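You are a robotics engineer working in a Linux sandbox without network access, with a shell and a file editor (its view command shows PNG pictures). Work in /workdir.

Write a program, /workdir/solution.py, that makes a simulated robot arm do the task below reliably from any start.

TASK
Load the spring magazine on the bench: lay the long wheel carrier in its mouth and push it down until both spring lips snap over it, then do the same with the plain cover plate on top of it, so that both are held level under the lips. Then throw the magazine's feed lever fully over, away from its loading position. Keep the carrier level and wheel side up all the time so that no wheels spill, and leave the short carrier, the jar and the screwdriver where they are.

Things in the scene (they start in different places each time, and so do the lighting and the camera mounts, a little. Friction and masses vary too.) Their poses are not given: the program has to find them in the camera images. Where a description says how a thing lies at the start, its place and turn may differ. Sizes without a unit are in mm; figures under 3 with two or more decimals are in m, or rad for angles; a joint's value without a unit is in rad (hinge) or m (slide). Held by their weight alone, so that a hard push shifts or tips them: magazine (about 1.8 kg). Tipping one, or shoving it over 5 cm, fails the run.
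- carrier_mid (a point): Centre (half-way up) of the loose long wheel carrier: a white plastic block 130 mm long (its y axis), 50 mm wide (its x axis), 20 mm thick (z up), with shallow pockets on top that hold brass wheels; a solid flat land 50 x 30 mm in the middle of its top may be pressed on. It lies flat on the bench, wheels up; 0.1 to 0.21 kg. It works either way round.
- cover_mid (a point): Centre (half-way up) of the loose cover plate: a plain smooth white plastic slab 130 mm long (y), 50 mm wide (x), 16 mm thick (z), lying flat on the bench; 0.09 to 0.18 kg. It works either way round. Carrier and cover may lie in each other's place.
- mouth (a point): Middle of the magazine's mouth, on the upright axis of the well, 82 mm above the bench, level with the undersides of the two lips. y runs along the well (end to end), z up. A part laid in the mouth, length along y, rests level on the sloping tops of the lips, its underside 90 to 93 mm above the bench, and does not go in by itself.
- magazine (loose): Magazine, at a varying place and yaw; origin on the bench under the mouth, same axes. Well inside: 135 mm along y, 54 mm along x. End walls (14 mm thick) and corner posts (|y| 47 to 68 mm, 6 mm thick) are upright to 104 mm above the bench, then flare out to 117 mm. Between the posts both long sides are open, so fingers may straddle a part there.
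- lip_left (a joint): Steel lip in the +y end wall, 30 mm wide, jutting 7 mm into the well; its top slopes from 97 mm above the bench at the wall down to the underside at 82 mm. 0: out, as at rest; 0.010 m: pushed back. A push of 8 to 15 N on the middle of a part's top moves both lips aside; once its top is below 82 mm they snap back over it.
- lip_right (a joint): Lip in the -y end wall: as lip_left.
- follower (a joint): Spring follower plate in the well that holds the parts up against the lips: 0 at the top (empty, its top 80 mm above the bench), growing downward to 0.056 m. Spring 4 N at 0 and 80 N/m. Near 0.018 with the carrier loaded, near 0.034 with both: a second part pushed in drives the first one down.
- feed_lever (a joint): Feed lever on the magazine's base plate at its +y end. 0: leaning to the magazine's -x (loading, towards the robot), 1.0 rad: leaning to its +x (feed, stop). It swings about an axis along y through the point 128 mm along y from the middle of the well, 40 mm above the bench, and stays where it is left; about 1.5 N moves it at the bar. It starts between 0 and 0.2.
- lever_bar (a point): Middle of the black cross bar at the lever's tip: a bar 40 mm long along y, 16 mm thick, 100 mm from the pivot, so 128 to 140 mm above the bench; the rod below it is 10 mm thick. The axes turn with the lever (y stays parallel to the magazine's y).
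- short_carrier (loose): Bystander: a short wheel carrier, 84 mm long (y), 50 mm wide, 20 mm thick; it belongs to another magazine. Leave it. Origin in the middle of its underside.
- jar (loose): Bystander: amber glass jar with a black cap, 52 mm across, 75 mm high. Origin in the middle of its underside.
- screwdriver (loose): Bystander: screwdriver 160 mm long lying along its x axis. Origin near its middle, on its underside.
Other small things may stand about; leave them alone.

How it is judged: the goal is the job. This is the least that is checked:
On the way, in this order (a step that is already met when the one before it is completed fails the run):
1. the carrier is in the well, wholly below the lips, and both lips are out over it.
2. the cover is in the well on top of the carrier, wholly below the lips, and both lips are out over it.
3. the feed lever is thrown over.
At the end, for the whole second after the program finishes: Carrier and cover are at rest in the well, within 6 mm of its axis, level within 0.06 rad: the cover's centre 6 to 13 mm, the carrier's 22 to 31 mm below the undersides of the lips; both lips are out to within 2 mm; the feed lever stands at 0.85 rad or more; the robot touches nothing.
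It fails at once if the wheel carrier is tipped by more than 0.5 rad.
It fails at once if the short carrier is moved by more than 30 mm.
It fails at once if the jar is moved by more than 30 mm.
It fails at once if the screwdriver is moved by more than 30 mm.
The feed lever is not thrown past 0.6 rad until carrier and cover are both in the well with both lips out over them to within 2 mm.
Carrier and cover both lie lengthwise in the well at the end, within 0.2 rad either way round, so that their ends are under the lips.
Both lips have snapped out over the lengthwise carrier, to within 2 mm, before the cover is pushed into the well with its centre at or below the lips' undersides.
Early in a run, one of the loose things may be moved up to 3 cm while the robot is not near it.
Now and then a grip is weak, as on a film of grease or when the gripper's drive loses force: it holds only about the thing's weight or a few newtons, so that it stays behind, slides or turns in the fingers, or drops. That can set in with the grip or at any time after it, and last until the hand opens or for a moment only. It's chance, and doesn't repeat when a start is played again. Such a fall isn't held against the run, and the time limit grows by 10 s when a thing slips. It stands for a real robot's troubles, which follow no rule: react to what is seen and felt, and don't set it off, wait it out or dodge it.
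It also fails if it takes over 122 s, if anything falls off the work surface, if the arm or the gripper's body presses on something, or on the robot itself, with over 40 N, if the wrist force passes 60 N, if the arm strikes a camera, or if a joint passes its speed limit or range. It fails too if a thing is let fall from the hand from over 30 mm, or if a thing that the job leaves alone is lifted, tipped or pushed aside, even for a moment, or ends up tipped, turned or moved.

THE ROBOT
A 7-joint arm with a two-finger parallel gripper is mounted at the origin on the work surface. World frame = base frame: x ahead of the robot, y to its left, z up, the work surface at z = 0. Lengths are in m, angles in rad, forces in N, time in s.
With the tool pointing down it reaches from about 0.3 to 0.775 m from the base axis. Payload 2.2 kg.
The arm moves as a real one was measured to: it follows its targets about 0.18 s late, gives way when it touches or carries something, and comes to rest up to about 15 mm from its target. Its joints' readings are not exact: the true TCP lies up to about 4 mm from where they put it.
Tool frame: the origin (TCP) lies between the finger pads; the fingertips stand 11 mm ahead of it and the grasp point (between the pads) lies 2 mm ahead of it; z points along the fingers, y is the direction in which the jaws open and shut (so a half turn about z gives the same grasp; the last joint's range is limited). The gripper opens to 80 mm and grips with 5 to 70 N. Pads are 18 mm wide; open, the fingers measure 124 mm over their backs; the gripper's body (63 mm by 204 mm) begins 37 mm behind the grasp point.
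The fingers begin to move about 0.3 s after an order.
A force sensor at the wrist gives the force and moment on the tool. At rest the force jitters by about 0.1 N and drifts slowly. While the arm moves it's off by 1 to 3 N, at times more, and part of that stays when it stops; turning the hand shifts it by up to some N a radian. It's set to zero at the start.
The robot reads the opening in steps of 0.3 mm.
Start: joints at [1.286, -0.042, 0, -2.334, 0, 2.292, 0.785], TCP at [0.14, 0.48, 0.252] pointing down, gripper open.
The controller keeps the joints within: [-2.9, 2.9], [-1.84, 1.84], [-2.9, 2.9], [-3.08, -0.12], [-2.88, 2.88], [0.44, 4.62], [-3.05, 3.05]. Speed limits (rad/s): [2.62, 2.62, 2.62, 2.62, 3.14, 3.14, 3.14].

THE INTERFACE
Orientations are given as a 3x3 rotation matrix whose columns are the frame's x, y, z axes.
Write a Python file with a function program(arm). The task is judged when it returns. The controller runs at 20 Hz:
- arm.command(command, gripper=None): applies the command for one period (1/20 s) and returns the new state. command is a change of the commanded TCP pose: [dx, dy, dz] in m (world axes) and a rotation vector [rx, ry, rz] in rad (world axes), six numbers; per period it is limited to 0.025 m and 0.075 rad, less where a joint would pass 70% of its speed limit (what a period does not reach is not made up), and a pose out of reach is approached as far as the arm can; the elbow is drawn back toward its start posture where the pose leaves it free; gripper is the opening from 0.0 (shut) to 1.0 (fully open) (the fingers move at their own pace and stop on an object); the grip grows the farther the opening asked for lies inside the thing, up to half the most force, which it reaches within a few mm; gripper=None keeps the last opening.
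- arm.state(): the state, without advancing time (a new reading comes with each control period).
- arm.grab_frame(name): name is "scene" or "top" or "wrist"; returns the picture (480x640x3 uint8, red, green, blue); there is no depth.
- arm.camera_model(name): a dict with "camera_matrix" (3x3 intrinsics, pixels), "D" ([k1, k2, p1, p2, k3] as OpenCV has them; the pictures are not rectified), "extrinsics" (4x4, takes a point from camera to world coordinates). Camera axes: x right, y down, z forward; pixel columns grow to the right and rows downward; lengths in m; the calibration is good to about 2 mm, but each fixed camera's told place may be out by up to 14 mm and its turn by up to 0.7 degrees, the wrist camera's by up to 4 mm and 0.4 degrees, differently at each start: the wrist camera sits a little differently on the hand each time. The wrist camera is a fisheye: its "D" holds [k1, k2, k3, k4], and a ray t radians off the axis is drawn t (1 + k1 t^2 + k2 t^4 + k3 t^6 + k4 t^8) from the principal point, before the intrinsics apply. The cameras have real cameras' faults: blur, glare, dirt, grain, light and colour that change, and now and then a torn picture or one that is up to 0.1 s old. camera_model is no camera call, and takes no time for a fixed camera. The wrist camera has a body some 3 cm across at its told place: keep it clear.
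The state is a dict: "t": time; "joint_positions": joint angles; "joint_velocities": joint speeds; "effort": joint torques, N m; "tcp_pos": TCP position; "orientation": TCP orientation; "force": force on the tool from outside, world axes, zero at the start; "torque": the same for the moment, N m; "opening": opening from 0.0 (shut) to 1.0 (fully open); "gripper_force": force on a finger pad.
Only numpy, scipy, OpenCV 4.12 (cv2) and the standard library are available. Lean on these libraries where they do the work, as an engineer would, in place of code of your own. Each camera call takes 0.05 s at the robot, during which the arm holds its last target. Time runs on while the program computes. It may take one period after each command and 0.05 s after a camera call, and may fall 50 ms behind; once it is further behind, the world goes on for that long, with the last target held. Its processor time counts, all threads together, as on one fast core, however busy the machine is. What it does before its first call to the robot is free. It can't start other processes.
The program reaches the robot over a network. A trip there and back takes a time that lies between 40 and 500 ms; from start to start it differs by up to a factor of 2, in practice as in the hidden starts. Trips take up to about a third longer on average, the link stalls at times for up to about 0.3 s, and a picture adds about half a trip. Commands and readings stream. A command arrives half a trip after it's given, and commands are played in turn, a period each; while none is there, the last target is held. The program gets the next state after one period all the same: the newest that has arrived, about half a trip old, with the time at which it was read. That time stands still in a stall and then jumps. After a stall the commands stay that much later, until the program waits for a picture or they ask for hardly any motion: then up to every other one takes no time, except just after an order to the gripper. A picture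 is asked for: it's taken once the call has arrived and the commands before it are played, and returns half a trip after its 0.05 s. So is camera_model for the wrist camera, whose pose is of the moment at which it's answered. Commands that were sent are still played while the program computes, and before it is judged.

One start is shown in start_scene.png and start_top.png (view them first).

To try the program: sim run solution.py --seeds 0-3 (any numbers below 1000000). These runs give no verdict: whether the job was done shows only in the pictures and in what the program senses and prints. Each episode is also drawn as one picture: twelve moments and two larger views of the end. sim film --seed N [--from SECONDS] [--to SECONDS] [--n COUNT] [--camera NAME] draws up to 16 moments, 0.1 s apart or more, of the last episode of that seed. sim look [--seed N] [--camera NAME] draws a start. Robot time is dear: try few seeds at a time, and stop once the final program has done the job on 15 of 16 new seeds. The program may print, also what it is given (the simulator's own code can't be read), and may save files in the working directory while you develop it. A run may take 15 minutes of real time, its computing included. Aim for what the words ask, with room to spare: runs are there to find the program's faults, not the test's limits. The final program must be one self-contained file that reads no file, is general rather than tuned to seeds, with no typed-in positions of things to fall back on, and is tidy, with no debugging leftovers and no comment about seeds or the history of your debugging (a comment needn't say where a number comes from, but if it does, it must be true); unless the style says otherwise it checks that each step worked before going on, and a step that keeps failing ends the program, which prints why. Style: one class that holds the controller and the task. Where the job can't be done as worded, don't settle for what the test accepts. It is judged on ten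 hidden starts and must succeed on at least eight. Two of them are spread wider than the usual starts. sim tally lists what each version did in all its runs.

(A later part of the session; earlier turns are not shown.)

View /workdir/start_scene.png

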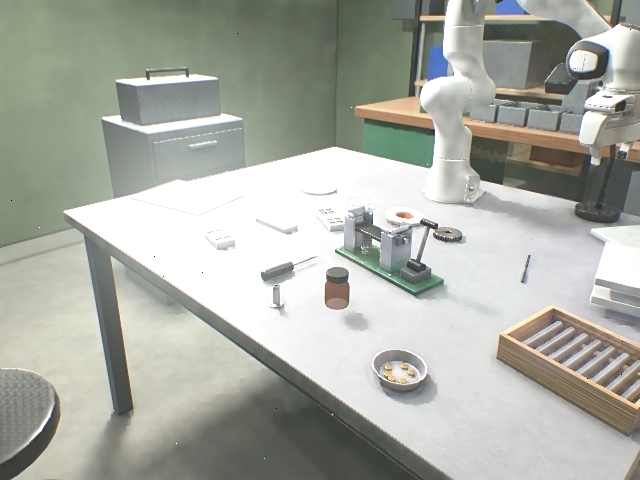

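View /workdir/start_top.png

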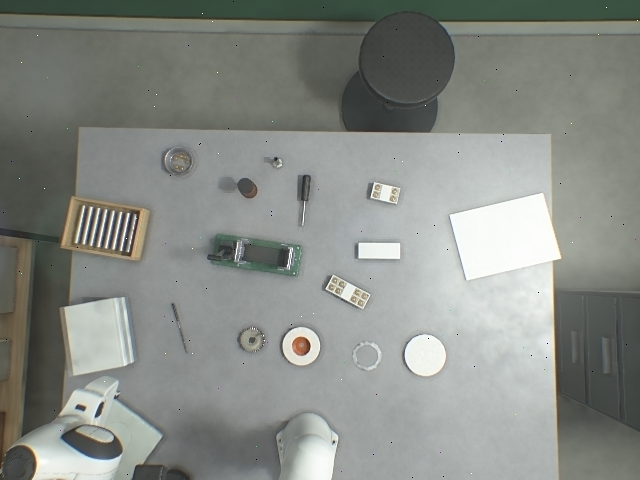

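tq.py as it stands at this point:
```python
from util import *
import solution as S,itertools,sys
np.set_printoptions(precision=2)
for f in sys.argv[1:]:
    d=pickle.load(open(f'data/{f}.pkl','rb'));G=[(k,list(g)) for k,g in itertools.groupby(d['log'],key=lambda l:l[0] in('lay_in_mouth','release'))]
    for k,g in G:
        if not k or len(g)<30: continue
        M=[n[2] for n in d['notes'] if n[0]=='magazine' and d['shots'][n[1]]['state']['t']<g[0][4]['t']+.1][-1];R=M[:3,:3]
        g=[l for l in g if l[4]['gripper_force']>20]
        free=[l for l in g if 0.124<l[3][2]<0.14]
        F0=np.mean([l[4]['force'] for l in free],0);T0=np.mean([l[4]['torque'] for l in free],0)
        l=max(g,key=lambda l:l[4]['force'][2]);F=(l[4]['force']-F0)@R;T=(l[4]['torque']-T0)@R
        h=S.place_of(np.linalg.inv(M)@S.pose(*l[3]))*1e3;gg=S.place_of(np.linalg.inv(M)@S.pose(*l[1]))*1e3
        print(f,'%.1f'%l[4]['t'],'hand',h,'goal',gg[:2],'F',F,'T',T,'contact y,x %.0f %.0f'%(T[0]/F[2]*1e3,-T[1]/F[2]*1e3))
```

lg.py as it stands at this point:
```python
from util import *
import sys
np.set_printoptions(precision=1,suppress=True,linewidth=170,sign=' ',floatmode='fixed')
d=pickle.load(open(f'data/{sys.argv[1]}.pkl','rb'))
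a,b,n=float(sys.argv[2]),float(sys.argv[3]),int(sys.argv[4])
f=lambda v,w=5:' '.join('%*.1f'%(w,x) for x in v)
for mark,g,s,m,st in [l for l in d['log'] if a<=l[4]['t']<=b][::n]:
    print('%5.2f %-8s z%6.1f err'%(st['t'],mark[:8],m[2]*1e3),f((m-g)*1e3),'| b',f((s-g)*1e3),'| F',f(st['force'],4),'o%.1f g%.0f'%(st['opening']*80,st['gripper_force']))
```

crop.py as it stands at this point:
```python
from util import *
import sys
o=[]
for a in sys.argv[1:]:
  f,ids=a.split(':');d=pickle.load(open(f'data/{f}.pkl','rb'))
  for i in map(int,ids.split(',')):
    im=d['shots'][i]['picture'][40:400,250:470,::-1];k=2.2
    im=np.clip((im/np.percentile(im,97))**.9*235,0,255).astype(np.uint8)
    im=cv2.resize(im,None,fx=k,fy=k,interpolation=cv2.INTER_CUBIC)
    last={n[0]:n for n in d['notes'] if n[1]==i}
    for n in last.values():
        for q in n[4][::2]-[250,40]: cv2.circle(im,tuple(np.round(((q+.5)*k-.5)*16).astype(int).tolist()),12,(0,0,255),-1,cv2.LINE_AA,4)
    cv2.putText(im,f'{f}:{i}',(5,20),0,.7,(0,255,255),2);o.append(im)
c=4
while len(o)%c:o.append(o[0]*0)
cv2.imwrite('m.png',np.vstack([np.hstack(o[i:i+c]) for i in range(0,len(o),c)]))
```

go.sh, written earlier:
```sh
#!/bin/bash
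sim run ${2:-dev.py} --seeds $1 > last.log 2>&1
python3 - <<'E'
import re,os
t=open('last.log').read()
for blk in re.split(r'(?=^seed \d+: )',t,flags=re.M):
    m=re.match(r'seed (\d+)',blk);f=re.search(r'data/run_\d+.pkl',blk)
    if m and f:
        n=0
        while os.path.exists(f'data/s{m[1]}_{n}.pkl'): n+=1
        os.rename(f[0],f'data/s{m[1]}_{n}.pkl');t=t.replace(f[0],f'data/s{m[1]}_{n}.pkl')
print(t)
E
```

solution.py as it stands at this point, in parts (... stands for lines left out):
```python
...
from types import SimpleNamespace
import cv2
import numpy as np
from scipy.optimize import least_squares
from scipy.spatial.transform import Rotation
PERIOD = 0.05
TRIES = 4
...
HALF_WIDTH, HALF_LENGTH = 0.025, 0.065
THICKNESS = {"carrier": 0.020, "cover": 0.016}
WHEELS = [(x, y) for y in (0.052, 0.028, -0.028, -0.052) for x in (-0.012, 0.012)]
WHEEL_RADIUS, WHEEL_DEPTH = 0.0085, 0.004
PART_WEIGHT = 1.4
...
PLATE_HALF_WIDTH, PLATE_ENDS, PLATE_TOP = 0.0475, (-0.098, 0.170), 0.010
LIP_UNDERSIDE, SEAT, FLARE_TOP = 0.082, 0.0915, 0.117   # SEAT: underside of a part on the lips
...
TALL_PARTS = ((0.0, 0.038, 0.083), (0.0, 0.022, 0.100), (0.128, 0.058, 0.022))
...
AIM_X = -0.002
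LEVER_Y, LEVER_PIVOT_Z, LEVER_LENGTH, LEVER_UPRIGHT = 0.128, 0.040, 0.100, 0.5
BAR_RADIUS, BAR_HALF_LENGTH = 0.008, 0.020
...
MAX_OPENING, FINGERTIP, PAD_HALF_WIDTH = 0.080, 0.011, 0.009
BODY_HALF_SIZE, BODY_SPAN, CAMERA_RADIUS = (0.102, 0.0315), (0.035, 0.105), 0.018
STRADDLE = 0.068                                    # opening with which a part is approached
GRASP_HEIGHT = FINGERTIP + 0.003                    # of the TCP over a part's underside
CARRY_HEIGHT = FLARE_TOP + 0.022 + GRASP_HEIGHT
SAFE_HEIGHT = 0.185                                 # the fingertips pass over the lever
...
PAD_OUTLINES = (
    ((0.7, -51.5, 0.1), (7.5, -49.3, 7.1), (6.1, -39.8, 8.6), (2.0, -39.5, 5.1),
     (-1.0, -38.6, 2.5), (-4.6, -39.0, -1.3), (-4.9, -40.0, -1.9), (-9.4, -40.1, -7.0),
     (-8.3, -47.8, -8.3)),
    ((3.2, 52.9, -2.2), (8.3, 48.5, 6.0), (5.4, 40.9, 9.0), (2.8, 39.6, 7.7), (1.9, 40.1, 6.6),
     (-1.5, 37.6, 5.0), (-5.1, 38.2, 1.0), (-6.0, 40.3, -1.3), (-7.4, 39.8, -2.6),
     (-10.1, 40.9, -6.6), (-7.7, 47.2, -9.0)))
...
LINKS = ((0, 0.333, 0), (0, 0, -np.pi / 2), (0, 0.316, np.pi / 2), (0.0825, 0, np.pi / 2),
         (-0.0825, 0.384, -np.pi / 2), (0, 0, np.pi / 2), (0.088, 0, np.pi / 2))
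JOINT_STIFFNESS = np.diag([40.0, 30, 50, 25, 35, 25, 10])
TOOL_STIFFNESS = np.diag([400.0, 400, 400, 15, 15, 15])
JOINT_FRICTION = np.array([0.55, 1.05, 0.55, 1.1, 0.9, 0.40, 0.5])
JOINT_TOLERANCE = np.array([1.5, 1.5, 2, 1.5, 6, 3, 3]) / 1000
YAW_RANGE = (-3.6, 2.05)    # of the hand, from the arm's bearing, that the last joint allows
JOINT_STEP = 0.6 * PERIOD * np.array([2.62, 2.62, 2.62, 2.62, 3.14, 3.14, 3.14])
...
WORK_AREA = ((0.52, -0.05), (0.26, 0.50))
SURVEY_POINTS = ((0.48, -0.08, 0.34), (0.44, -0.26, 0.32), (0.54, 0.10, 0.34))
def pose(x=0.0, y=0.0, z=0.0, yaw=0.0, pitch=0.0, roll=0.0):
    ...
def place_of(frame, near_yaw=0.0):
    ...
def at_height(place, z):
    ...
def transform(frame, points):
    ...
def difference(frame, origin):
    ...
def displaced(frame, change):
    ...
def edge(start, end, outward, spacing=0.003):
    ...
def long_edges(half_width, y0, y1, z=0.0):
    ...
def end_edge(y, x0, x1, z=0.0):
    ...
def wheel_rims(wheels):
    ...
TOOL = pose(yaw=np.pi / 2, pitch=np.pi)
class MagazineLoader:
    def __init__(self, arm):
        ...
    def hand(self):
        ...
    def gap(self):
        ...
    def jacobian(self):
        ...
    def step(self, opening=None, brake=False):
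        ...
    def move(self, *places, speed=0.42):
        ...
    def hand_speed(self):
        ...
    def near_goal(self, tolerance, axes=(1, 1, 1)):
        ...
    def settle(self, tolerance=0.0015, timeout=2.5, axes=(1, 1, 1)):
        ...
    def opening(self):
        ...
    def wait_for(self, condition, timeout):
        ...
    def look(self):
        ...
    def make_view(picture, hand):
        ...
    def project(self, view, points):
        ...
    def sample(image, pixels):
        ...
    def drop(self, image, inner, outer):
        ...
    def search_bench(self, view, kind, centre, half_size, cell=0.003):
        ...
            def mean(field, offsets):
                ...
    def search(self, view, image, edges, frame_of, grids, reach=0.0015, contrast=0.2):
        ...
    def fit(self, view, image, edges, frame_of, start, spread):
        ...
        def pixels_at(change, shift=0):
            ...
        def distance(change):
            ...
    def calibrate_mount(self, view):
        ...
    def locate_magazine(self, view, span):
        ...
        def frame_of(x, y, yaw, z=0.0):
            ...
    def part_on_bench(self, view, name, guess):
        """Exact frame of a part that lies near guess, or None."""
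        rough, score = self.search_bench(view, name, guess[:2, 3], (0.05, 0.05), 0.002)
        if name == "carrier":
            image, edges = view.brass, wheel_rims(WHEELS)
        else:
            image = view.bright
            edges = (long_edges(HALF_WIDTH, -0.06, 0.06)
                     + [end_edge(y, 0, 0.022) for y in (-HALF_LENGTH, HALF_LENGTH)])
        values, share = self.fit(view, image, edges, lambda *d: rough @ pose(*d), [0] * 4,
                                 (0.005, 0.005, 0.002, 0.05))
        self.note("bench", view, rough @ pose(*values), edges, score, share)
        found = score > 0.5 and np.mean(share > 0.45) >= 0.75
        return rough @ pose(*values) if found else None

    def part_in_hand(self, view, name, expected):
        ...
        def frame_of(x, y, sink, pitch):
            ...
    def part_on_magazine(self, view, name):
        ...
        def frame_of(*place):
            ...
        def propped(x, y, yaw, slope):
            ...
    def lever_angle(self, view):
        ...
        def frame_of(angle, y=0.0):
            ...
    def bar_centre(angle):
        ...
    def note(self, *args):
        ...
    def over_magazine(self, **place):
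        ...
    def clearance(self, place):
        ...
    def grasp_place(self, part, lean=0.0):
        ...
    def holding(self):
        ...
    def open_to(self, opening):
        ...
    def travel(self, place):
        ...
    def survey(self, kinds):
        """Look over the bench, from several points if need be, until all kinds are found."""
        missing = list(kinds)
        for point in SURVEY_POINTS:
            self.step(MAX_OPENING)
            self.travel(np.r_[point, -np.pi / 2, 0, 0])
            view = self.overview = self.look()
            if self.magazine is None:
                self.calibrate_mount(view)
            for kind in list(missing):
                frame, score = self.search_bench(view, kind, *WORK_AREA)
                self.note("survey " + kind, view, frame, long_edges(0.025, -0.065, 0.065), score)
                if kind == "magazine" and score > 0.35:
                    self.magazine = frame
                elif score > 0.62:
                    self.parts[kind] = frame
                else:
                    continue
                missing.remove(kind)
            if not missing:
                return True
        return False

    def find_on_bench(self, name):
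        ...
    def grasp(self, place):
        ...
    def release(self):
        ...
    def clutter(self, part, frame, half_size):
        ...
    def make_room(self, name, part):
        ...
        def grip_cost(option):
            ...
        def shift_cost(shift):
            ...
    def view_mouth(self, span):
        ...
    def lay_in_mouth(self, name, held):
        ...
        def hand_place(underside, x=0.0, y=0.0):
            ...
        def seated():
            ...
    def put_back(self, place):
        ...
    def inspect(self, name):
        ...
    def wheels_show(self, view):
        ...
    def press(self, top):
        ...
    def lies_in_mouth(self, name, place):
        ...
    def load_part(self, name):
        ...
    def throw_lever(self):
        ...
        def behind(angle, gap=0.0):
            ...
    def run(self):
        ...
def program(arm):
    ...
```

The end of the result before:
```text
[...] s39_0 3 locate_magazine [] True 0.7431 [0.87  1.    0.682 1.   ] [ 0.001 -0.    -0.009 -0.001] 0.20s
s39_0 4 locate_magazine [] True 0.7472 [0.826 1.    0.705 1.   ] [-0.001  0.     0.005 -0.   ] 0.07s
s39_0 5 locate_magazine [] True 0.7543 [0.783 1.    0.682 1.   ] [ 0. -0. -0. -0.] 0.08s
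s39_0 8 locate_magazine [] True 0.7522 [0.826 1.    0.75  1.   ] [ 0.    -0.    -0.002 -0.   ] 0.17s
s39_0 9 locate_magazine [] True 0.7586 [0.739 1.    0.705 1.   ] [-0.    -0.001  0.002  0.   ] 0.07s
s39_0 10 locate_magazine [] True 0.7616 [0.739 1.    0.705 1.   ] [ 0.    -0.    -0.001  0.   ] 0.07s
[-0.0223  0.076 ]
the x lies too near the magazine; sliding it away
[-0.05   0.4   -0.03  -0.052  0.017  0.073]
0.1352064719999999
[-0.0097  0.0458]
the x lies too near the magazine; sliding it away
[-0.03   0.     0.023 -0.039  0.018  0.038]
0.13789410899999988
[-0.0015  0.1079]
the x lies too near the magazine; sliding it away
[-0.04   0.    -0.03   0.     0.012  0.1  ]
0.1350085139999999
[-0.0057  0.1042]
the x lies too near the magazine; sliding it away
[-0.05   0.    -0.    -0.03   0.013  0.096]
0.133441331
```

```bash
cd /workdir; sed -i 's/kind == "magazine" and score > 0.35/kind == "magazine" and score > 0.3/; s/found = score > 0.5 and/found = score > 0.65 and/' solution.py; cat solution.py devtail.py > dev.py; ./go.sh 31,11,21,47 > o.txt; grep -v -E " magazine \[|drawn" o.txt | cut -c1-200; python3 tq.py s31_2 s11_0 s21_0 s47_0
```

```text
seed 31: ran (77.96 s, 1.01 s of it while the program computed)
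  peaks (forces smoothed over 0.04 s; joint_speed as a share of its limit): {'wrist_N': 7.83, 'joint_speed': 0.49}
  printed:
       3.6 #0 mount [ 0.4849 -0.0838  0.3393 -1.5749] 0.9907 [ 0.0028  0.0025 -0.0008]
       3.6 #0 survey carrier [ 0.583 -0.23   0.02  -0.733] 0.9218
       3.6 #0 survey cover [ 0.529  -0.086   0.016   1.0821] 0.9666
       6.7 #1 bench [ 0.5792 -0.2234  0.0191 -0.7377] 0.9188 [0.625 1.    1.    1.    1.    1.    1.    1.   ]
    clearance [[0.131 0.127]]
      14.5 #2 hand [ 0.5787  0.0933  0.1619 -0.1699] 0.9876 0.9873 [1.    0.625 0.75  1.   ] [ 0.0002  0.0003 -0.0046 -0.0378]
      20.9 #3 mag-part [ 0.5754  0.1022  0.1137 -0.1693] 0.8107 [1.     0.875  0.9375 1.     0.5    0.5625 0.6875 0.5   ] [-0.0014  0.0006  0.1113 -0.0015 -0.0025 -0.0115]
      28.1 #4 mag-part [ 0.5776  0.1012  0.0823 -0.1698] 0.7934 [1.     0.9375 0.875  1.     1.     1.     1.     1.    ] [ 0.001  -0.0001  0.0801 -0.0009 -0.0137 -0.0256]
    the carrier is under the lips
      31.9 #5 bench [ 0.5392 -0.0612  0.0192  1.0877] 0.9625 [1.     1.     1.     0.9545]
    clearance [[-0.023  0.076]]
    the cover lies too near the magazine; sliding it away
    room [-0.05   0.4   -0.03  -0.052  0.017  0.072]
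      43.9 #6 bench [ 0.512  -0.1109  0.0185  1.0835] 0.9489 [1.     1.     1.     0.9091]
    clearance [[0.014 0.128]]
      50.8 #7 hand [ 0.5773  0.1013  0.1588 -0.1675] 0.8622 0.8687 [1.     0.9375 1.    ] [-0.0001  0.001   0.0008 -0.0647]
      57.3 #8 mag-part [ 0.5751  0.1003  0.1084 -0.163 ] 0.8548 [1. 1. 1. 1.] [-0.0014 -0.0015  0.1059  0.005  -0.019  -0.0026]
      64.5 #9 mag-part [ 0.5777  0.1022  0.1225 -0.1662] 0.5924 [0.9    0.1    1.     0.6364] [ 0.0009  0.0006  0.1203  0.002  -0.2234 -0.0059]
      64.5 #9 mag-part [ 0.5784  0.1043  0.1382 -0.1687] 0.6711 [0.8333 0.2333 1.     0.5   ] [ 0.0013  0.0028  0.1359 -0.0004  0.0132 -0.003 ]
      66.2 #10 mag-part [ 0.5772  0.0986  0.082  -0.1744] 0.7088 [1.     0.7667 0.7727 0.6364] [ 0.0003 -0.0023  0.0809 -0.0043  0.1437 -0.0059]
    the cover is under the lips
      76.5 #11 lever [ 0.6468  0.2168  0.1284 -0.1701] 0.9834 1.01 -0.002
    the feed lever is thrown; done
    data/s31_2.pkl
seed 11: ran (85.38 s, 1.18 s of it while the program computed)
  peaks (forces smoothed over 0.04 s; joint_speed as a share of its limit): {'wrist_N': 9.16, 'joint_speed': 0.54}
  printed:
       3.7 #0 mount [ 0.4798 -0.0822  0.3384 -1.5754] 0.9358 [ 0.001  -0.0025 -0.0018]
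       3.7 #0 survey carrier [ 0.448  -0.404   0.02   -0.5934] 0.8497
       3.7 #0 survey cover [ 0.565 -0.338  0.016 -0.733] 0.9549
       7.3 #1 bench [ 0.4533 -0.4199  0.0192 -0.5731] 0.871 [1.     1.     1.     0.8125 0.6875 0.5    0.6875 0.5625]
    clearance [[0.252 0.207]]
      15.8 #2 hand [ 0.5237 -0.014   0.1637 -0.3768] 0.9982 0.9988 [1.     0.9375 0.8125 0.6875] [ 0.0004  0.0013 -0.0046 -0.0507]
      22.7 #3 mag-part [ 0.5241 -0.0053  0.1139 -0.3456] 0.7394 [0.9375 0.9375 1.     0.75   0.625  0.5    0.8125 0.6875] [-0.0016  0.0006  0.1139 -0.004   0.0184 -0.0334]
      30.3 #4 mag-part [ 0.5262 -0.0071  0.0814 -0.3421] 0.8614 [1.     0.9375 0.9375 0.9375 1.     0.5625 0.9375 1.    ] [ 0.0012 -0.0006  0.0814  0.0003 -0.0218 -0.0175]
    the carrier is under the lips
      34.1 #5 bench [ 0.5694 -0.3249  0.0172 -0.7521] 0.9673 [0.925  1.     1.     0.9091]
    clearance [[0.125 0.154]]
    the cover has slipped out of the fingers
      44.5 #7 mag-part [ 0.5265 -0.0029  0.0834 -0.3443] 0.6794 [1.     0.3667 0.6818 1.    ] [-0.      0.0036  0.0832 -0.002   0.133  -0.0072]
      44.5 #7 mag-part [ 0.519  -0.0251  0.1006 -0.341 ] 0.7862 [0.7    0.3333 1.     0.9545] [ 0.0004 -0.0198  0.1004  0.0013 -0.4471 -0.0026]
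      46.4 #8 mag-part [ 0.5272 -0.0038  0.0859 -0.3482] 0.7282 [1.     0.8333 0.6364 0.6818] [ 0.0002  0.0031  0.0869 -0.0055  0.13   -0.0073]
      49.2 #9 survey cover [ 0.568 -0.338  0.016 -0.733] 0.9487
      52.4 #10 bench [ 0.5725 -0.3287  0.017  -0.7585] 0.9641 [0.925 1.    1.    1.   ]
    clearance [[0.128 0.159]]
      60.1 #11 hand [ 0.5277 -0.0077  0.1527 -0.3563] 0.879 0.8805 [1.    0.875 0.95 ] [0.0001 0.0006 0.0009 0.0176]
      65.7 #12 mag-part [ 0.523  -0.0072  0.1073 -0.3446] 0.9307 [1. 1. 1. 1.] [-0.002  -0.0017  0.1074 -0.0027 -0.0147 -0.0121]
      73.0 #13 mag-part [ 0.5258 -0.0047  0.0805 -0.3416] 0.6807 [1.     0.9667 0.6818 1.    ] [-0.      0.0016  0.0808  0.0016  0.0203 -0.1202]
    the cover is under the lips
      83.9 #14 lever [ 0.6136  0.096   0.1269 -0.3432] 0.9829 1.01 -0.002
    the feed lever is thrown; done
    data/s11_0.pkl
seed 21: ran (63.64 s, 0.82 s of it while the program computed)
  peaks (forces smoothed over 0.04 s; joint_speed as a share of its limit): {'wrist_N': 7.37, 'joint_speed': 0.45}
  printed:
       3.8 #0 mount [ 0.4846 -0.0811  0.3406 -1.5761] 0.9881 [0.     0.0023 0.0002]
       3.8 #0 survey carrier [ 0.622  -0.179   0.02    0.5934] 0.935
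       3.8 #0 survey cover [ 0.577  -0.401   0.016   0.3142] 0.8405
       6.8 #1 bench [ 0.6232 -0.1737  0.0192  0.6222] 0.9158 [0.9375 0.75   0.9375 0.6875 1.     0.8125 0.9375 0.875 ]
    clearance [[0.078 0.17 ]]
      15.2 #2 hand [ 0.5575  0.0093  0.1601 -0.3189] 0.9995 0.9998 [0.875  0.8125 1.     0.75  ] [ 0.0004 -0.0013 -0.0041 -0.0021]
      20.5 #3 mag-part [ 0.5515  0.0207  0.1138 -0.2981] 0.8126 [0.8125 0.6875 0.8125 0.6875 0.5625 0.375  0.5    0.5   ] [-0.0022  0.0007  0.1115  0.0019  0.0008 -0.0119]
      20.5 #3 mag-part [ 0.5516  0.0208  0.1142 -0.2991] 0.7032 [0.9375 0.625  0.8125 0.8125 0.5625 0.375  0.4375 0.5   ] [-0.0021  0.0008  0.1119  0.0009  0.0064 -0.0067]
      27.8 #4 mag-part [ 0.5538  0.0199  0.0823 -0.3057] 0.8642 [0.9375 0.9375 0.875  0.875  0.4375 0.125  0.9375 0.75  ] [ 0.0003  0.0002  0.0802 -0.0049 -0.0159 -0.0434]
    the carrier is under the lips
      31.6 #5 bench [ 0.5998 -0.3892  0.0154  0.3353] 0.8256 [0.975  1.     0.0909 1.    ]
    clearance [[0.277 0.221]]
      39.1 #6 hand [ 0.5543  0.0176  0.1582 -0.3028] 0.9008 0.8959 [1.  1.  0.9] [ 0.0001 -0.0035 -0.0024 -0.0289]
      44.4 #7 mag-part [ 0.5511  0.0189  0.1075 -0.3045] 0.9479 [1.     0.7667 1.     1.    ] [-0.0022 -0.0011  0.105  -0.0055 -0.0292 -0.0041]
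      51.6 #8 mag-part [ 0.5524  0.0169  0.0796 -0.3018] 0.7286 [1.     0.8333 0.7273 0.7273] [-0.0002 -0.0028  0.0773 -0.0011  0.089  -0.1202]
    the cover is under the lips
      62.2 #9 lever [ 0.6379  0.1273  0.1295 -0.3006] 0.9956 1.01 0.0
    the feed lever is thrown; done
    data/s21_0.pkl
seed 47: ran (70.81 s, 0.77 s of it while the program computed)
  peaks (forces smoothed over 0.04 s; joint_speed as a share of its limit): {'wrist_N': 8.51, 'joint_speed': 0.49}
  printed:
       3.7 #0 mount [ 0.4846 -0.0803  0.3369 -1.5756] 0.8335 [-0.0008  0.0023 -0.0032]
       3.7 #0 survey carrier [ 0.571  -0.203   0.02   -0.3142] 0.9772
       3.7 #0 survey cover [ 0.646  -0.275   0.016  -0.2443] 0.9646
       7.2 #1 bench [ 0.5736 -0.1934  0.0193 -0.3127] 0.9438 [1.     0.875  1.     1.     1.     0.875  1.     0.9375]
    clearance [[0.139 0.083]]
    the hand is blocked on its way down
      14.9 #2 bench [ 0.5733 -0.1943  0.02   -0.3126] 0.9439 [1.     0.9375 1.     1.     1.     0.9375 1.     0.9375]
    clearance [[0.14  0.084]]
      21.6 #3 hand [ 0.6821  0.0608  0.1605 -0.1094] 0.9995 0.9997 [1.     0.9375 0.875  0.9375] [ 0.0002  0.0012 -0.0029 -0.0378]
      28.0 #4 mag-part [ 0.6824  0.0697  0.1137 -0.1016] 0.8162 [0.875  0.875  0.9375 1.     0.625  0.625  0.75   0.625 ] [-0.0019  0.0004  0.1108  0.0027  0.0098 -0.0441]
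      35.5 #5 mag-part [ 0.6853  0.069   0.0825 -0.106 ] 0.7968 [1.    1.    1.    0.875 0.875 1.    1.    1.   ] [ 0.0012 -0.0001  0.08   -0.0013 -0.0083 -0.0186]
    the carrier is under the lips
      39.2 #6 bench [ 0.6374 -0.2495  0.0175 -0.2861] 0.9333 [1. 1. 1. 1.]
    clearance [[0.185 0.123]]
      46.4 #7 hand [ 0.6832  0.0657  0.1566 -0.1086] 0.845 0.8527 [0.9375 0.75   0.9   ] [ 0.0001 -0.0038  0.0012 -0.0304]
      51.1 #8 mag-part [ 0.6829  0.0709  0.1083 -0.1094] 0.9243 [1. 1. 1. 1.] [-0.0015  0.0018  0.1056 -0.0054 -0.0669 -0.0009]
      58.4 #9 mag-part [ 0.6849  0.0659  0.0814 -0.0893] 0.6269 [1.     1.     0.     0.6818] [ 0.0011 -0.0032  0.0796  0.0178  0.0834 -0.0043]
    the cover is under the lips
      69.3 #10 lever [ 0.7463  0.1912  0.129  -0.1071] 0.9919 1.01 0.0
    the feed lever is thrown; done
    data/s47_0.pkl
4 run

s31_2 18.0 hand [ -3.12   0.76 103.15  -0.95  35.76  -0.32] goal [-2.21  0.06] F [-0.96  2.16  2.62] T [ 0.33  0.11 -0.02] contact y,x 126 -42
s31_2 54.5 hand [ -2.22   1.18 102.34   1.05   1.68  -1.79] goal [-2.    1.06] F [-0.3   0.89  1.69] T [ 0.14  0.   -0.02] contact y,x 83 -3
s11_0 19.5 hand [ -2.78   0.66 104.01  -1.47  49.68  -3.12] goal [-2.42 -0.02] F [-1.18  1.47  3.3 ] T [ 0.25  0.24 -0.02] contact y,x 74 -73
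s11_0 62.6 hand [ -3.1    1.56 104.79   3.21  -8.3   -0.54] goal [-2.    1.09] F [-1.25 -0.    3.02] T [ 0.03  0.31 -0.01] contact y,x 9 -103
s21_0 17.7 hand [ -3.87   0.63 103.39   2.12   5.57   0.33] goal [-2.41 -0.16] F [-0.52 -0.01  3.44] T [ 0.03  0.18 -0.01] contact y,x 8 -53
s21_0 39.8 hand [  0.44   1.89 150.47  -5.01  -1.96  -2.99] goal [-2.   1.5] F [0.38 0.16 1.05] T [-0.02 -0.   -0.01] contact y,x -23 3
s47_0 24.8 hand [ -3.51   0.85 103.08   1.1   33.9    1.48] goal [-2.25 -0.87] F [-0.14  1.19  1.66] T [ 0.16 -0.02 -0.02] contact y,x 96 15
s47_0 48.3 hand [ -2.36   1.35 104.52  -1.79  -4.75  -0.2 ] goal [-2.    1.48] F [-0.28  0.98  0.68] T [ 0.13 -0.01 -0.  ] contact y,x 196 8
```

```bash
cd /workdir; python3 lg.py s47_0 7.2 13 3; python3 lg.py s11_0 37 43 4;  python3 crop.py s31_2:9,10 s21_0:8,3 s47_0:9,1 s11_0:13,8
```

View /workdir/m.png

```text
 7.27 grasp    z 115.6 err   1.4   1.3  -3.7  -4.1   3.3  -0.9 | b  -3.1   0.4   2.1   9.3  -3.9   1.5 | F  0.3  0.2  0.4 o68.0 g0
 7.40 grasp    z 115.6 err   0.2  -2.8   6.2  -4.6   3.6  -1.1 | b  -1.8   1.6  -2.2  -2.7 -11.2  -4.6 | F  0.1  0.1  0.4 o68.0 g0
 7.57 grasp    z 115.7 err  -2.0  -9.9  23.5  -3.9   2.8  -1.1 | b  -0.6   2.8  -3.9 -15.9  -3.6  -7.4 | F -0.0  0.5  0.1 o68.0 g0
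 7.72 grasp    z 116.1 err  -4.2 -17.4  43.1   3.5  -1.7  -1.1 | b  -0.3   3.2  -4.2 -22.0   5.0  -8.6 | F  0.6  0.5  0.3 o68.0 g0
 7.86 grasp    z 113.8 err  -5.6 -20.8  56.9   3.1  -1.0  -1.5 | b  -0.3   3.2  -4.2 -22.7   6.3  -8.8 | F  0.1 -0.4  1.2 o68.0 g0
 8.01 grasp    z 101.0 err  -4.7 -16.4  51.8  -2.5   0.9  -3.6 | b   4.0   1.7  -4.2 -22.6   6.2  -5.3 | F  0.6  0.2  0.7 o68.0 g0
 8.17 grasp    z  78.7 err  -3.1  -7.0  29.7  -5.1   2.4  -2.9 | b   6.3   0.9  -4.4 -22.7   6.1  -3.5 | F -0.0  0.7 -1.3 o68.0 g0
 8.31 grasp    z  59.6 err  -3.2   0.2  10.6  -6.5   3.5  -1.3 | b   6.2   0.3  -4.5  -8.1  -0.2  -3.1 | F  0.9  1.0 -0.3 o68.0 g0
 8.47 grasp    z  46.9 err  -3.5   4.9  -2.1  -8.1   4.5   2.5 | b   4.4  -3.2  -3.7  17.8  -4.5   6.6 | F  0.0  0.9 -1.3 o68.0 g0
 8.62 grasp    z  45.6 err  -0.9   4.9  -3.4  -9.8   5.4   0.6 | b   2.3  -3.6   0.7  22.8  -5.7   9.5 | F  0.5  0.3 -0.4 o68.0 g0
 8.76 grasp    z  47.1 err   1.1   3.8  -1.9  -6.1   3.5  -3.6 | b   1.2  -3.4   3.4  23.3  -5.4   9.1 | F  0.5  0.2 -0.3 o68.0 g0
 8.91 grasp    z  47.6 err   1.1   1.5  -1.4   3.3  -2.5  -4.3 | b   0.5  -2.6   3.8  18.1   2.7   7.9 | F  0.3  0.6 -0.6 o68.0 g0
 9.06 grasp    z  47.9 err   0.4  -0.8  -1.1   7.1  -5.8  -2.7 | b  -2.2   0.3   4.0  -1.3  13.9   5.1 | F  0.2  0.6 -0.1 o68.0 g0
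 9.22 grasp    z  48.0 err   0.4  -1.4   0.2   8.7  -5.9  -2.7 | b  -3.3   1.6   3.5 -16.4  14.7   4.0 | F  0.5  0.2 -0.1 o68.0 g0
 9.35 grasp    z  48.0 err   0.6  -0.9   5.3   8.0  -2.5  -2.8 | b   3.5  -0.3  -3.4 -23.9  12.0  -2.1 | F  0.3  0.7 -0.7 o68.0 g0
 9.51 grasp    z  48.2 err   0.9  -0.5  13.2   6.3   2.6  -3.2 | b   5.6  -0.3  -4.5 -20.5   1.1  -3.3 | F  0.4  0.4 -0.2 o68.0 g0
 9.65 grasp    z  48.3 err   0.9  -0.6  21.7   1.7   4.6  -3.3 | b   5.8  -0.5  -4.5 -16.9  -6.7  -3.2 | F  0.2  0.4 -0.3 o68.0 g0
 9.82 grasp    z  45.4 err   0.0   0.6  26.2  -5.6   5.5   0.4 | b   5.9  -0.4  -4.6 -10.0  -6.4  -3.2 | F  0.1  0.5  0.1 o68.0 g0
 9.97 grasp    z  38.3 err  -1.2   1.5  23.7  -8.8   5.1   2.7 | b   5.1  -2.4  -4.6  16.1  -0.1  -3.4 | F -0.2 -0.1 -0.3 o68.0 g0
10.12 grasp    z  29.0 err  -1.9   1.5  15.0  -9.8   3.1   3.8 | b   4.9  -3.1  -4.7  19.7   1.4  -3.5 | F -0.7  0.6  1.8 o68.0 g1
10.26 grasp    z  28.2 err   0.8   1.1  14.2  -5.8   1.1  -5.4 | b   4.9  -3.0  -4.7  19.2   3.5  -3.7 | F -1.3  0.8  6.4 o68.0 g3
10.40 grasp    z  28.0 err   1.9   0.8  14.0  -0.8  -0.5  -9.2 | b   4.9  -2.7  -4.8  16.1   8.3  -4.0 | F -1.8  1.2  7.8 o68.0 g4
10.57 grasp    z  27.9 err   2.4   0.6  13.9   1.0   0.7 -11.0 | b   4.9  -2.8  -4.7  11.9   8.2  -4.1 | F -1.6  1.2  8.1 o68.0 g4
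10.71 grasp    z  27.9 err   2.4   0.6  13.9   0.5   2.4 -11.3 | b   4.9  -2.9  -4.7   3.5   2.8  -3.9 | F -1.5  0.9  8.1 o68.0 g4
10.82 grasp    z  27.8 err   2.4   0.6  13.8  -0.5   4.3 -11.5 | b   5.2  -2.1  -4.7  -1.6  -6.9  -3.6 | F -1.9  1.4  8.3 o68.0 g4
11.01 grasp    z  27.9 err   2.5   0.6  13.9  -1.4   6.3 -11.8 | b   5.5  -1.2  -4.7  -7.4 -14.6  -3.4 | F -1.2  1.5  8.0 o68.0 g4
11.17 grasp    z  27.9 err   2.5   0.5  13.9  -1.4   6.3 -11.7 | b   5.5  -1.1  -4.7  -9.5 -16.6  -3.3 | F -1.3  1.4  8.0 o68.0 g4
11.31 grasp    z  27.9 err   2.5   0.5  13.9   0.9   4.9 -11.7 | b   5.5  -1.0  -4.7 -10.8 -15.9  -3.4 | F -1.8  0.9  7.8 o68.0 g4
11.47 grasp    z  27.9 err   2.5   0.6  13.9  -0.4   2.4 -11.6 | b   5.5  -1.0  -4.7 -12.2 -13.7  -3.5 | F -1.9  1.4  8.0 o68.0 g4
11.58 grasp    z  27.9 err   2.6   0.7  12.9  -2.3   0.9 -11.6 | b   4.8  -3.1  -4.7  10.7   0.1  -3.8 | F -2.0  1.2  7.9 o68.0 g4
11.72 grasp    z  27.9 err   2.6   0.7   0.0  -3.8   0.2 -11.5 | b   1.0  -2.3   0.0  16.8   3.4   4.9 | F -1.6  1.4  8.1 o68.0 g4
11.93 grasp    z  27.9 err   2.6   0.8 -24.4  -4.7   0.2 -11.5 | b  -5.2  -0.8   4.2  19.4  -0.9   4.1 | F -1.6  1.6  7.8 o68.0 g4
12.06 grasp    z  28.0 err   2.8   0.7 -55.4  -4.6   0.4 -11.9 | b  -5.7   0.2   4.7  23.3  -8.5   4.2 | F -1.4  1.2  6.3 o68.0 g3
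12.19 grasp    z  28.7 err   3.0   0.6 -88.2  -4.3   1.1 -11.9 | b  -5.4   1.4   4.8  13.4 -13.4   4.3 | F  0.3  0.8 -0.6 o68.0 g0
12.37 grasp    z  41.4 err   4.0  -0.9 -106.5  -0.9  -0.6  -8.0 | b  -5.2   2.1   4.7  -1.4 -16.3   4.2 | F -0.1  0.5 -1.7 o68.0 g0
12.48 grasp    z  63.6 err   6.8  -1.7 -108.3   4.4  -2.4  -8.7 | b  -5.2   2.5   4.6  -8.5 -17.7   3.7 | F -0.1 -0.4 -0.2 o68.0 g0
12.65 grasp    z 105.0 err   9.2  -2.1 -79.3   8.6  -2.7 -10.4 | b  -5.3   2.7   4.3 -13.3 -12.7   2.9 | F  1.4  1.1 -0.6 o68.0 g0
12.80 find_on_ z 141.2 err   9.1  -0.8 -43.8   7.1  -1.1 -10.8 | b  -5.6   2.3   3.9 -16.2  -8.3   2.2 | F  0.5 -0.0 -0.2 o68.0 g0
12.97 find_on_ z 172.3 err   9.8   8.0 -12.7   1.6  -0.5 -10.9 | b  -6.6  -0.1   3.6   8.5   4.3   1.5 | F  0.3 -0.2  0.8 o68.0 g0
37.08 grasp    z  21.3 err  -1.8   2.1   7.3  -6.0   7.0   7.1 | b   5.0  -2.6  -4.4   3.9 -16.5  -8.2 | F -0.4  0.0 -0.1 o68.0 g0
37.27 grasp    z  14.0 err  -1.5   1.8  -0.0  -4.2   5.4   6.5 | b   5.0  -2.5  -4.5   1.7 -17.1  -8.6 | F -0.3  0.2 -0.3 o68.0 g0
37.48 grasp    z  14.0 err  -0.4   1.5  -0.0   3.4   1.5   3.5 | b   5.2  -2.0  -4.4 -10.7 -13.6  -6.9 | F  0.2  0.1  0.1 o68.0 g0
37.67 grasp    z  14.0 err   0.1   2.2   0.0   6.4   0.5   3.2 | b   4.8  -2.7  -4.4 -17.4  -5.9  -5.0 | F -0.1  0.2  0.1 o68.0 g0
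37.83 grasp    z  13.9 err   0.1   2.3  -0.1   7.1   0.1   3.3 | b   4.5  -3.2  -4.3 -19.4  -2.3  -4.1 | F -0.6  0.3  0.3 o68.0 g0
38.04 grasp    z  13.9 err   0.1   2.3  -0.1   0.2   0.0   3.3 | b   4.0  -3.9  -4.1  -2.8   1.5  -3.3 | F -0.4  0.2  0.2 o68.0 g0
38.27 grasp    z  13.9 err   0.1   2.3  -0.1  -4.7   0.0   3.3 | b   3.7  -4.2  -4.1  16.3   4.4  -2.7 | F -0.4 -0.0 -0.1 o59.7 g0
38.47 load_par z  13.9 err   0.1   2.3  -1.1  -5.7   0.0   3.3 | b   2.8  -3.6  -0.2  18.3   4.7  -2.6 | F -0.6  0.2  0.3 o49.4 g35
38.68 load_par z  13.9 err   0.1   2.1 -20.4  -6.0   0.1   3.1 | b  -4.7   0.3   6.6  19.1   1.1   2.9 | F  0.1  0.6  0.2 o49.7 g13
38.87 load_par z  13.9 err   0.1   2.1 -55.9  -5.6   0.7   3.2 | b  -5.2   0.6   7.1  21.8  -6.1   1.8 | F -0.3  0.6  0.9 o49.7 g13
39.06 load_par z  16.0 err   0.8   1.2 -93.4  -5.0   1.1   0.0 | b  -4.7   1.5   7.1  24.8 -12.6   0.4 | F -0.5 -0.7 -1.7 o49.7 g13
39.27 load_par z  39.2 err   5.9  -7.9 -101.9  -9.7   1.7  -9.4 | b  -4.5   2.2   7.0  15.3 -15.6  -0.4 | F  0.4 -0.3 -0.5 o40.7 g0
39.43 load_par z  72.4 err  13.0 -39.6 -80.6 -43.9   0.6 -13.1 | b  -3.5   4.2   6.8  -6.4 -13.9  -0.2 | F  0.8  0.6 -0.2 o38.1 g0
39.67 load_par z 124.8 err  19.6 -88.2 -28.2 -101.7  -1.3 -14.2 | b  -2.9   4.2   5.6 -10.0 -13.4 -11.0 | F -0.9 -0.4  1.2 o38.1 g0
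39.87 load_par z 152.2 err  25.8 -136.8  -0.8 -165.5   1.8 -12.3 | b  -2.8   4.2   5.1 -10.5 -14.9 -14.1 | F -0.1 -0.7  0.8 o38.1 g0
40.06 load_par z 159.0 err  31.5 -163.1   6.0 -206.3   3.3   1.1 | b  -3.0   4.1   5.0 -10.5 -16.3 -14.2 | F -1.1 -0.5  0.8 o38.1 g0
40.27 load_par z 154.5 err  35.2 -158.9   1.5 -207.4   1.0   2.1 | b  -3.2   4.0   5.0 -10.0 -16.7 -14.8 | F  1.2  0.2 -0.1 o38.1 g0
40.48 load_par z 152.5 err  33.2 -136.1  -0.4 -182.6  -0.6   3.0 | b  -3.6   3.7   5.0  -9.5 -16.0 -16.4 | F  1.5  0.7 -1.4 o38.1 g0
40.68 load_par z 153.6 err  25.2 -89.3   0.6 -125.6  -1.9   3.3 | b  -4.0   3.4   5.0  -9.1 -14.7 -18.5 | F  0.0  1.4  0.7 o38.1 g0
40.83 look     z 154.3 err  17.3 -48.9   1.3 -74.8  -2.5   2.6 | b  -4.3   3.0   5.0  -8.8 -13.1 -20.4 | F -0.0  0.5  0.5 o38.1 g0
41.08 look     z 154.8 err   7.3  -4.6   1.8 -17.7  -3.0   0.1 | b  -4.5   1.8   5.1  10.0   4.7 -16.0 | F -0.1  0.8  0.5 o38.1 g0
41.28 look     z 155.0 err   3.6   6.0   2.0  -2.4  -2.9  -3.1 | b  -0.1   0.2   2.8   1.5   1.5  -4.4 | F -0.3 -0.0 -0.0 o38.1 g0
41.47 look     z 154.8 err   3.0   4.6   1.8  -4.7  -2.7  -5.5 | b   0.5  -0.0   2.4   0.1   0.5  -3.0 | F -0.2 -0.1  0.0 o38.1 g0
42.25 release  z 154.4 err   2.9  -0.1   1.4 -11.9  -6.0  -7.6 | b  -4.8  -0.6   5.6   9.7  15.3  -4.0 | F -0.1  0.2  0.3 o38.1 g0
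42.44 release  z 154.4 err   2.9  -0.2   1.4 -11.1  -5.7  -7.4 | b  -5.2  -0.6   5.8  10.3  16.2  -4.1 | F  0.1 -0.1  0.4 o38.1 g0
42.65 release  z 154.4 err   2.9  -0.8   1.5  -7.5   0.3  -5.2 | b  -5.2  -0.7   5.8  11.5  14.4  -4.8 | F -0.1 -0.3  0.1 o41.4 g0
42.83 release  z 154.7 err   2.9  -1.5   1.8  -6.4   2.0  -5.1 | b  -5.1   0.2   5.7  18.1   4.3  -8.5 | F -0.3 -0.2  0.4 o57.7 g0
```

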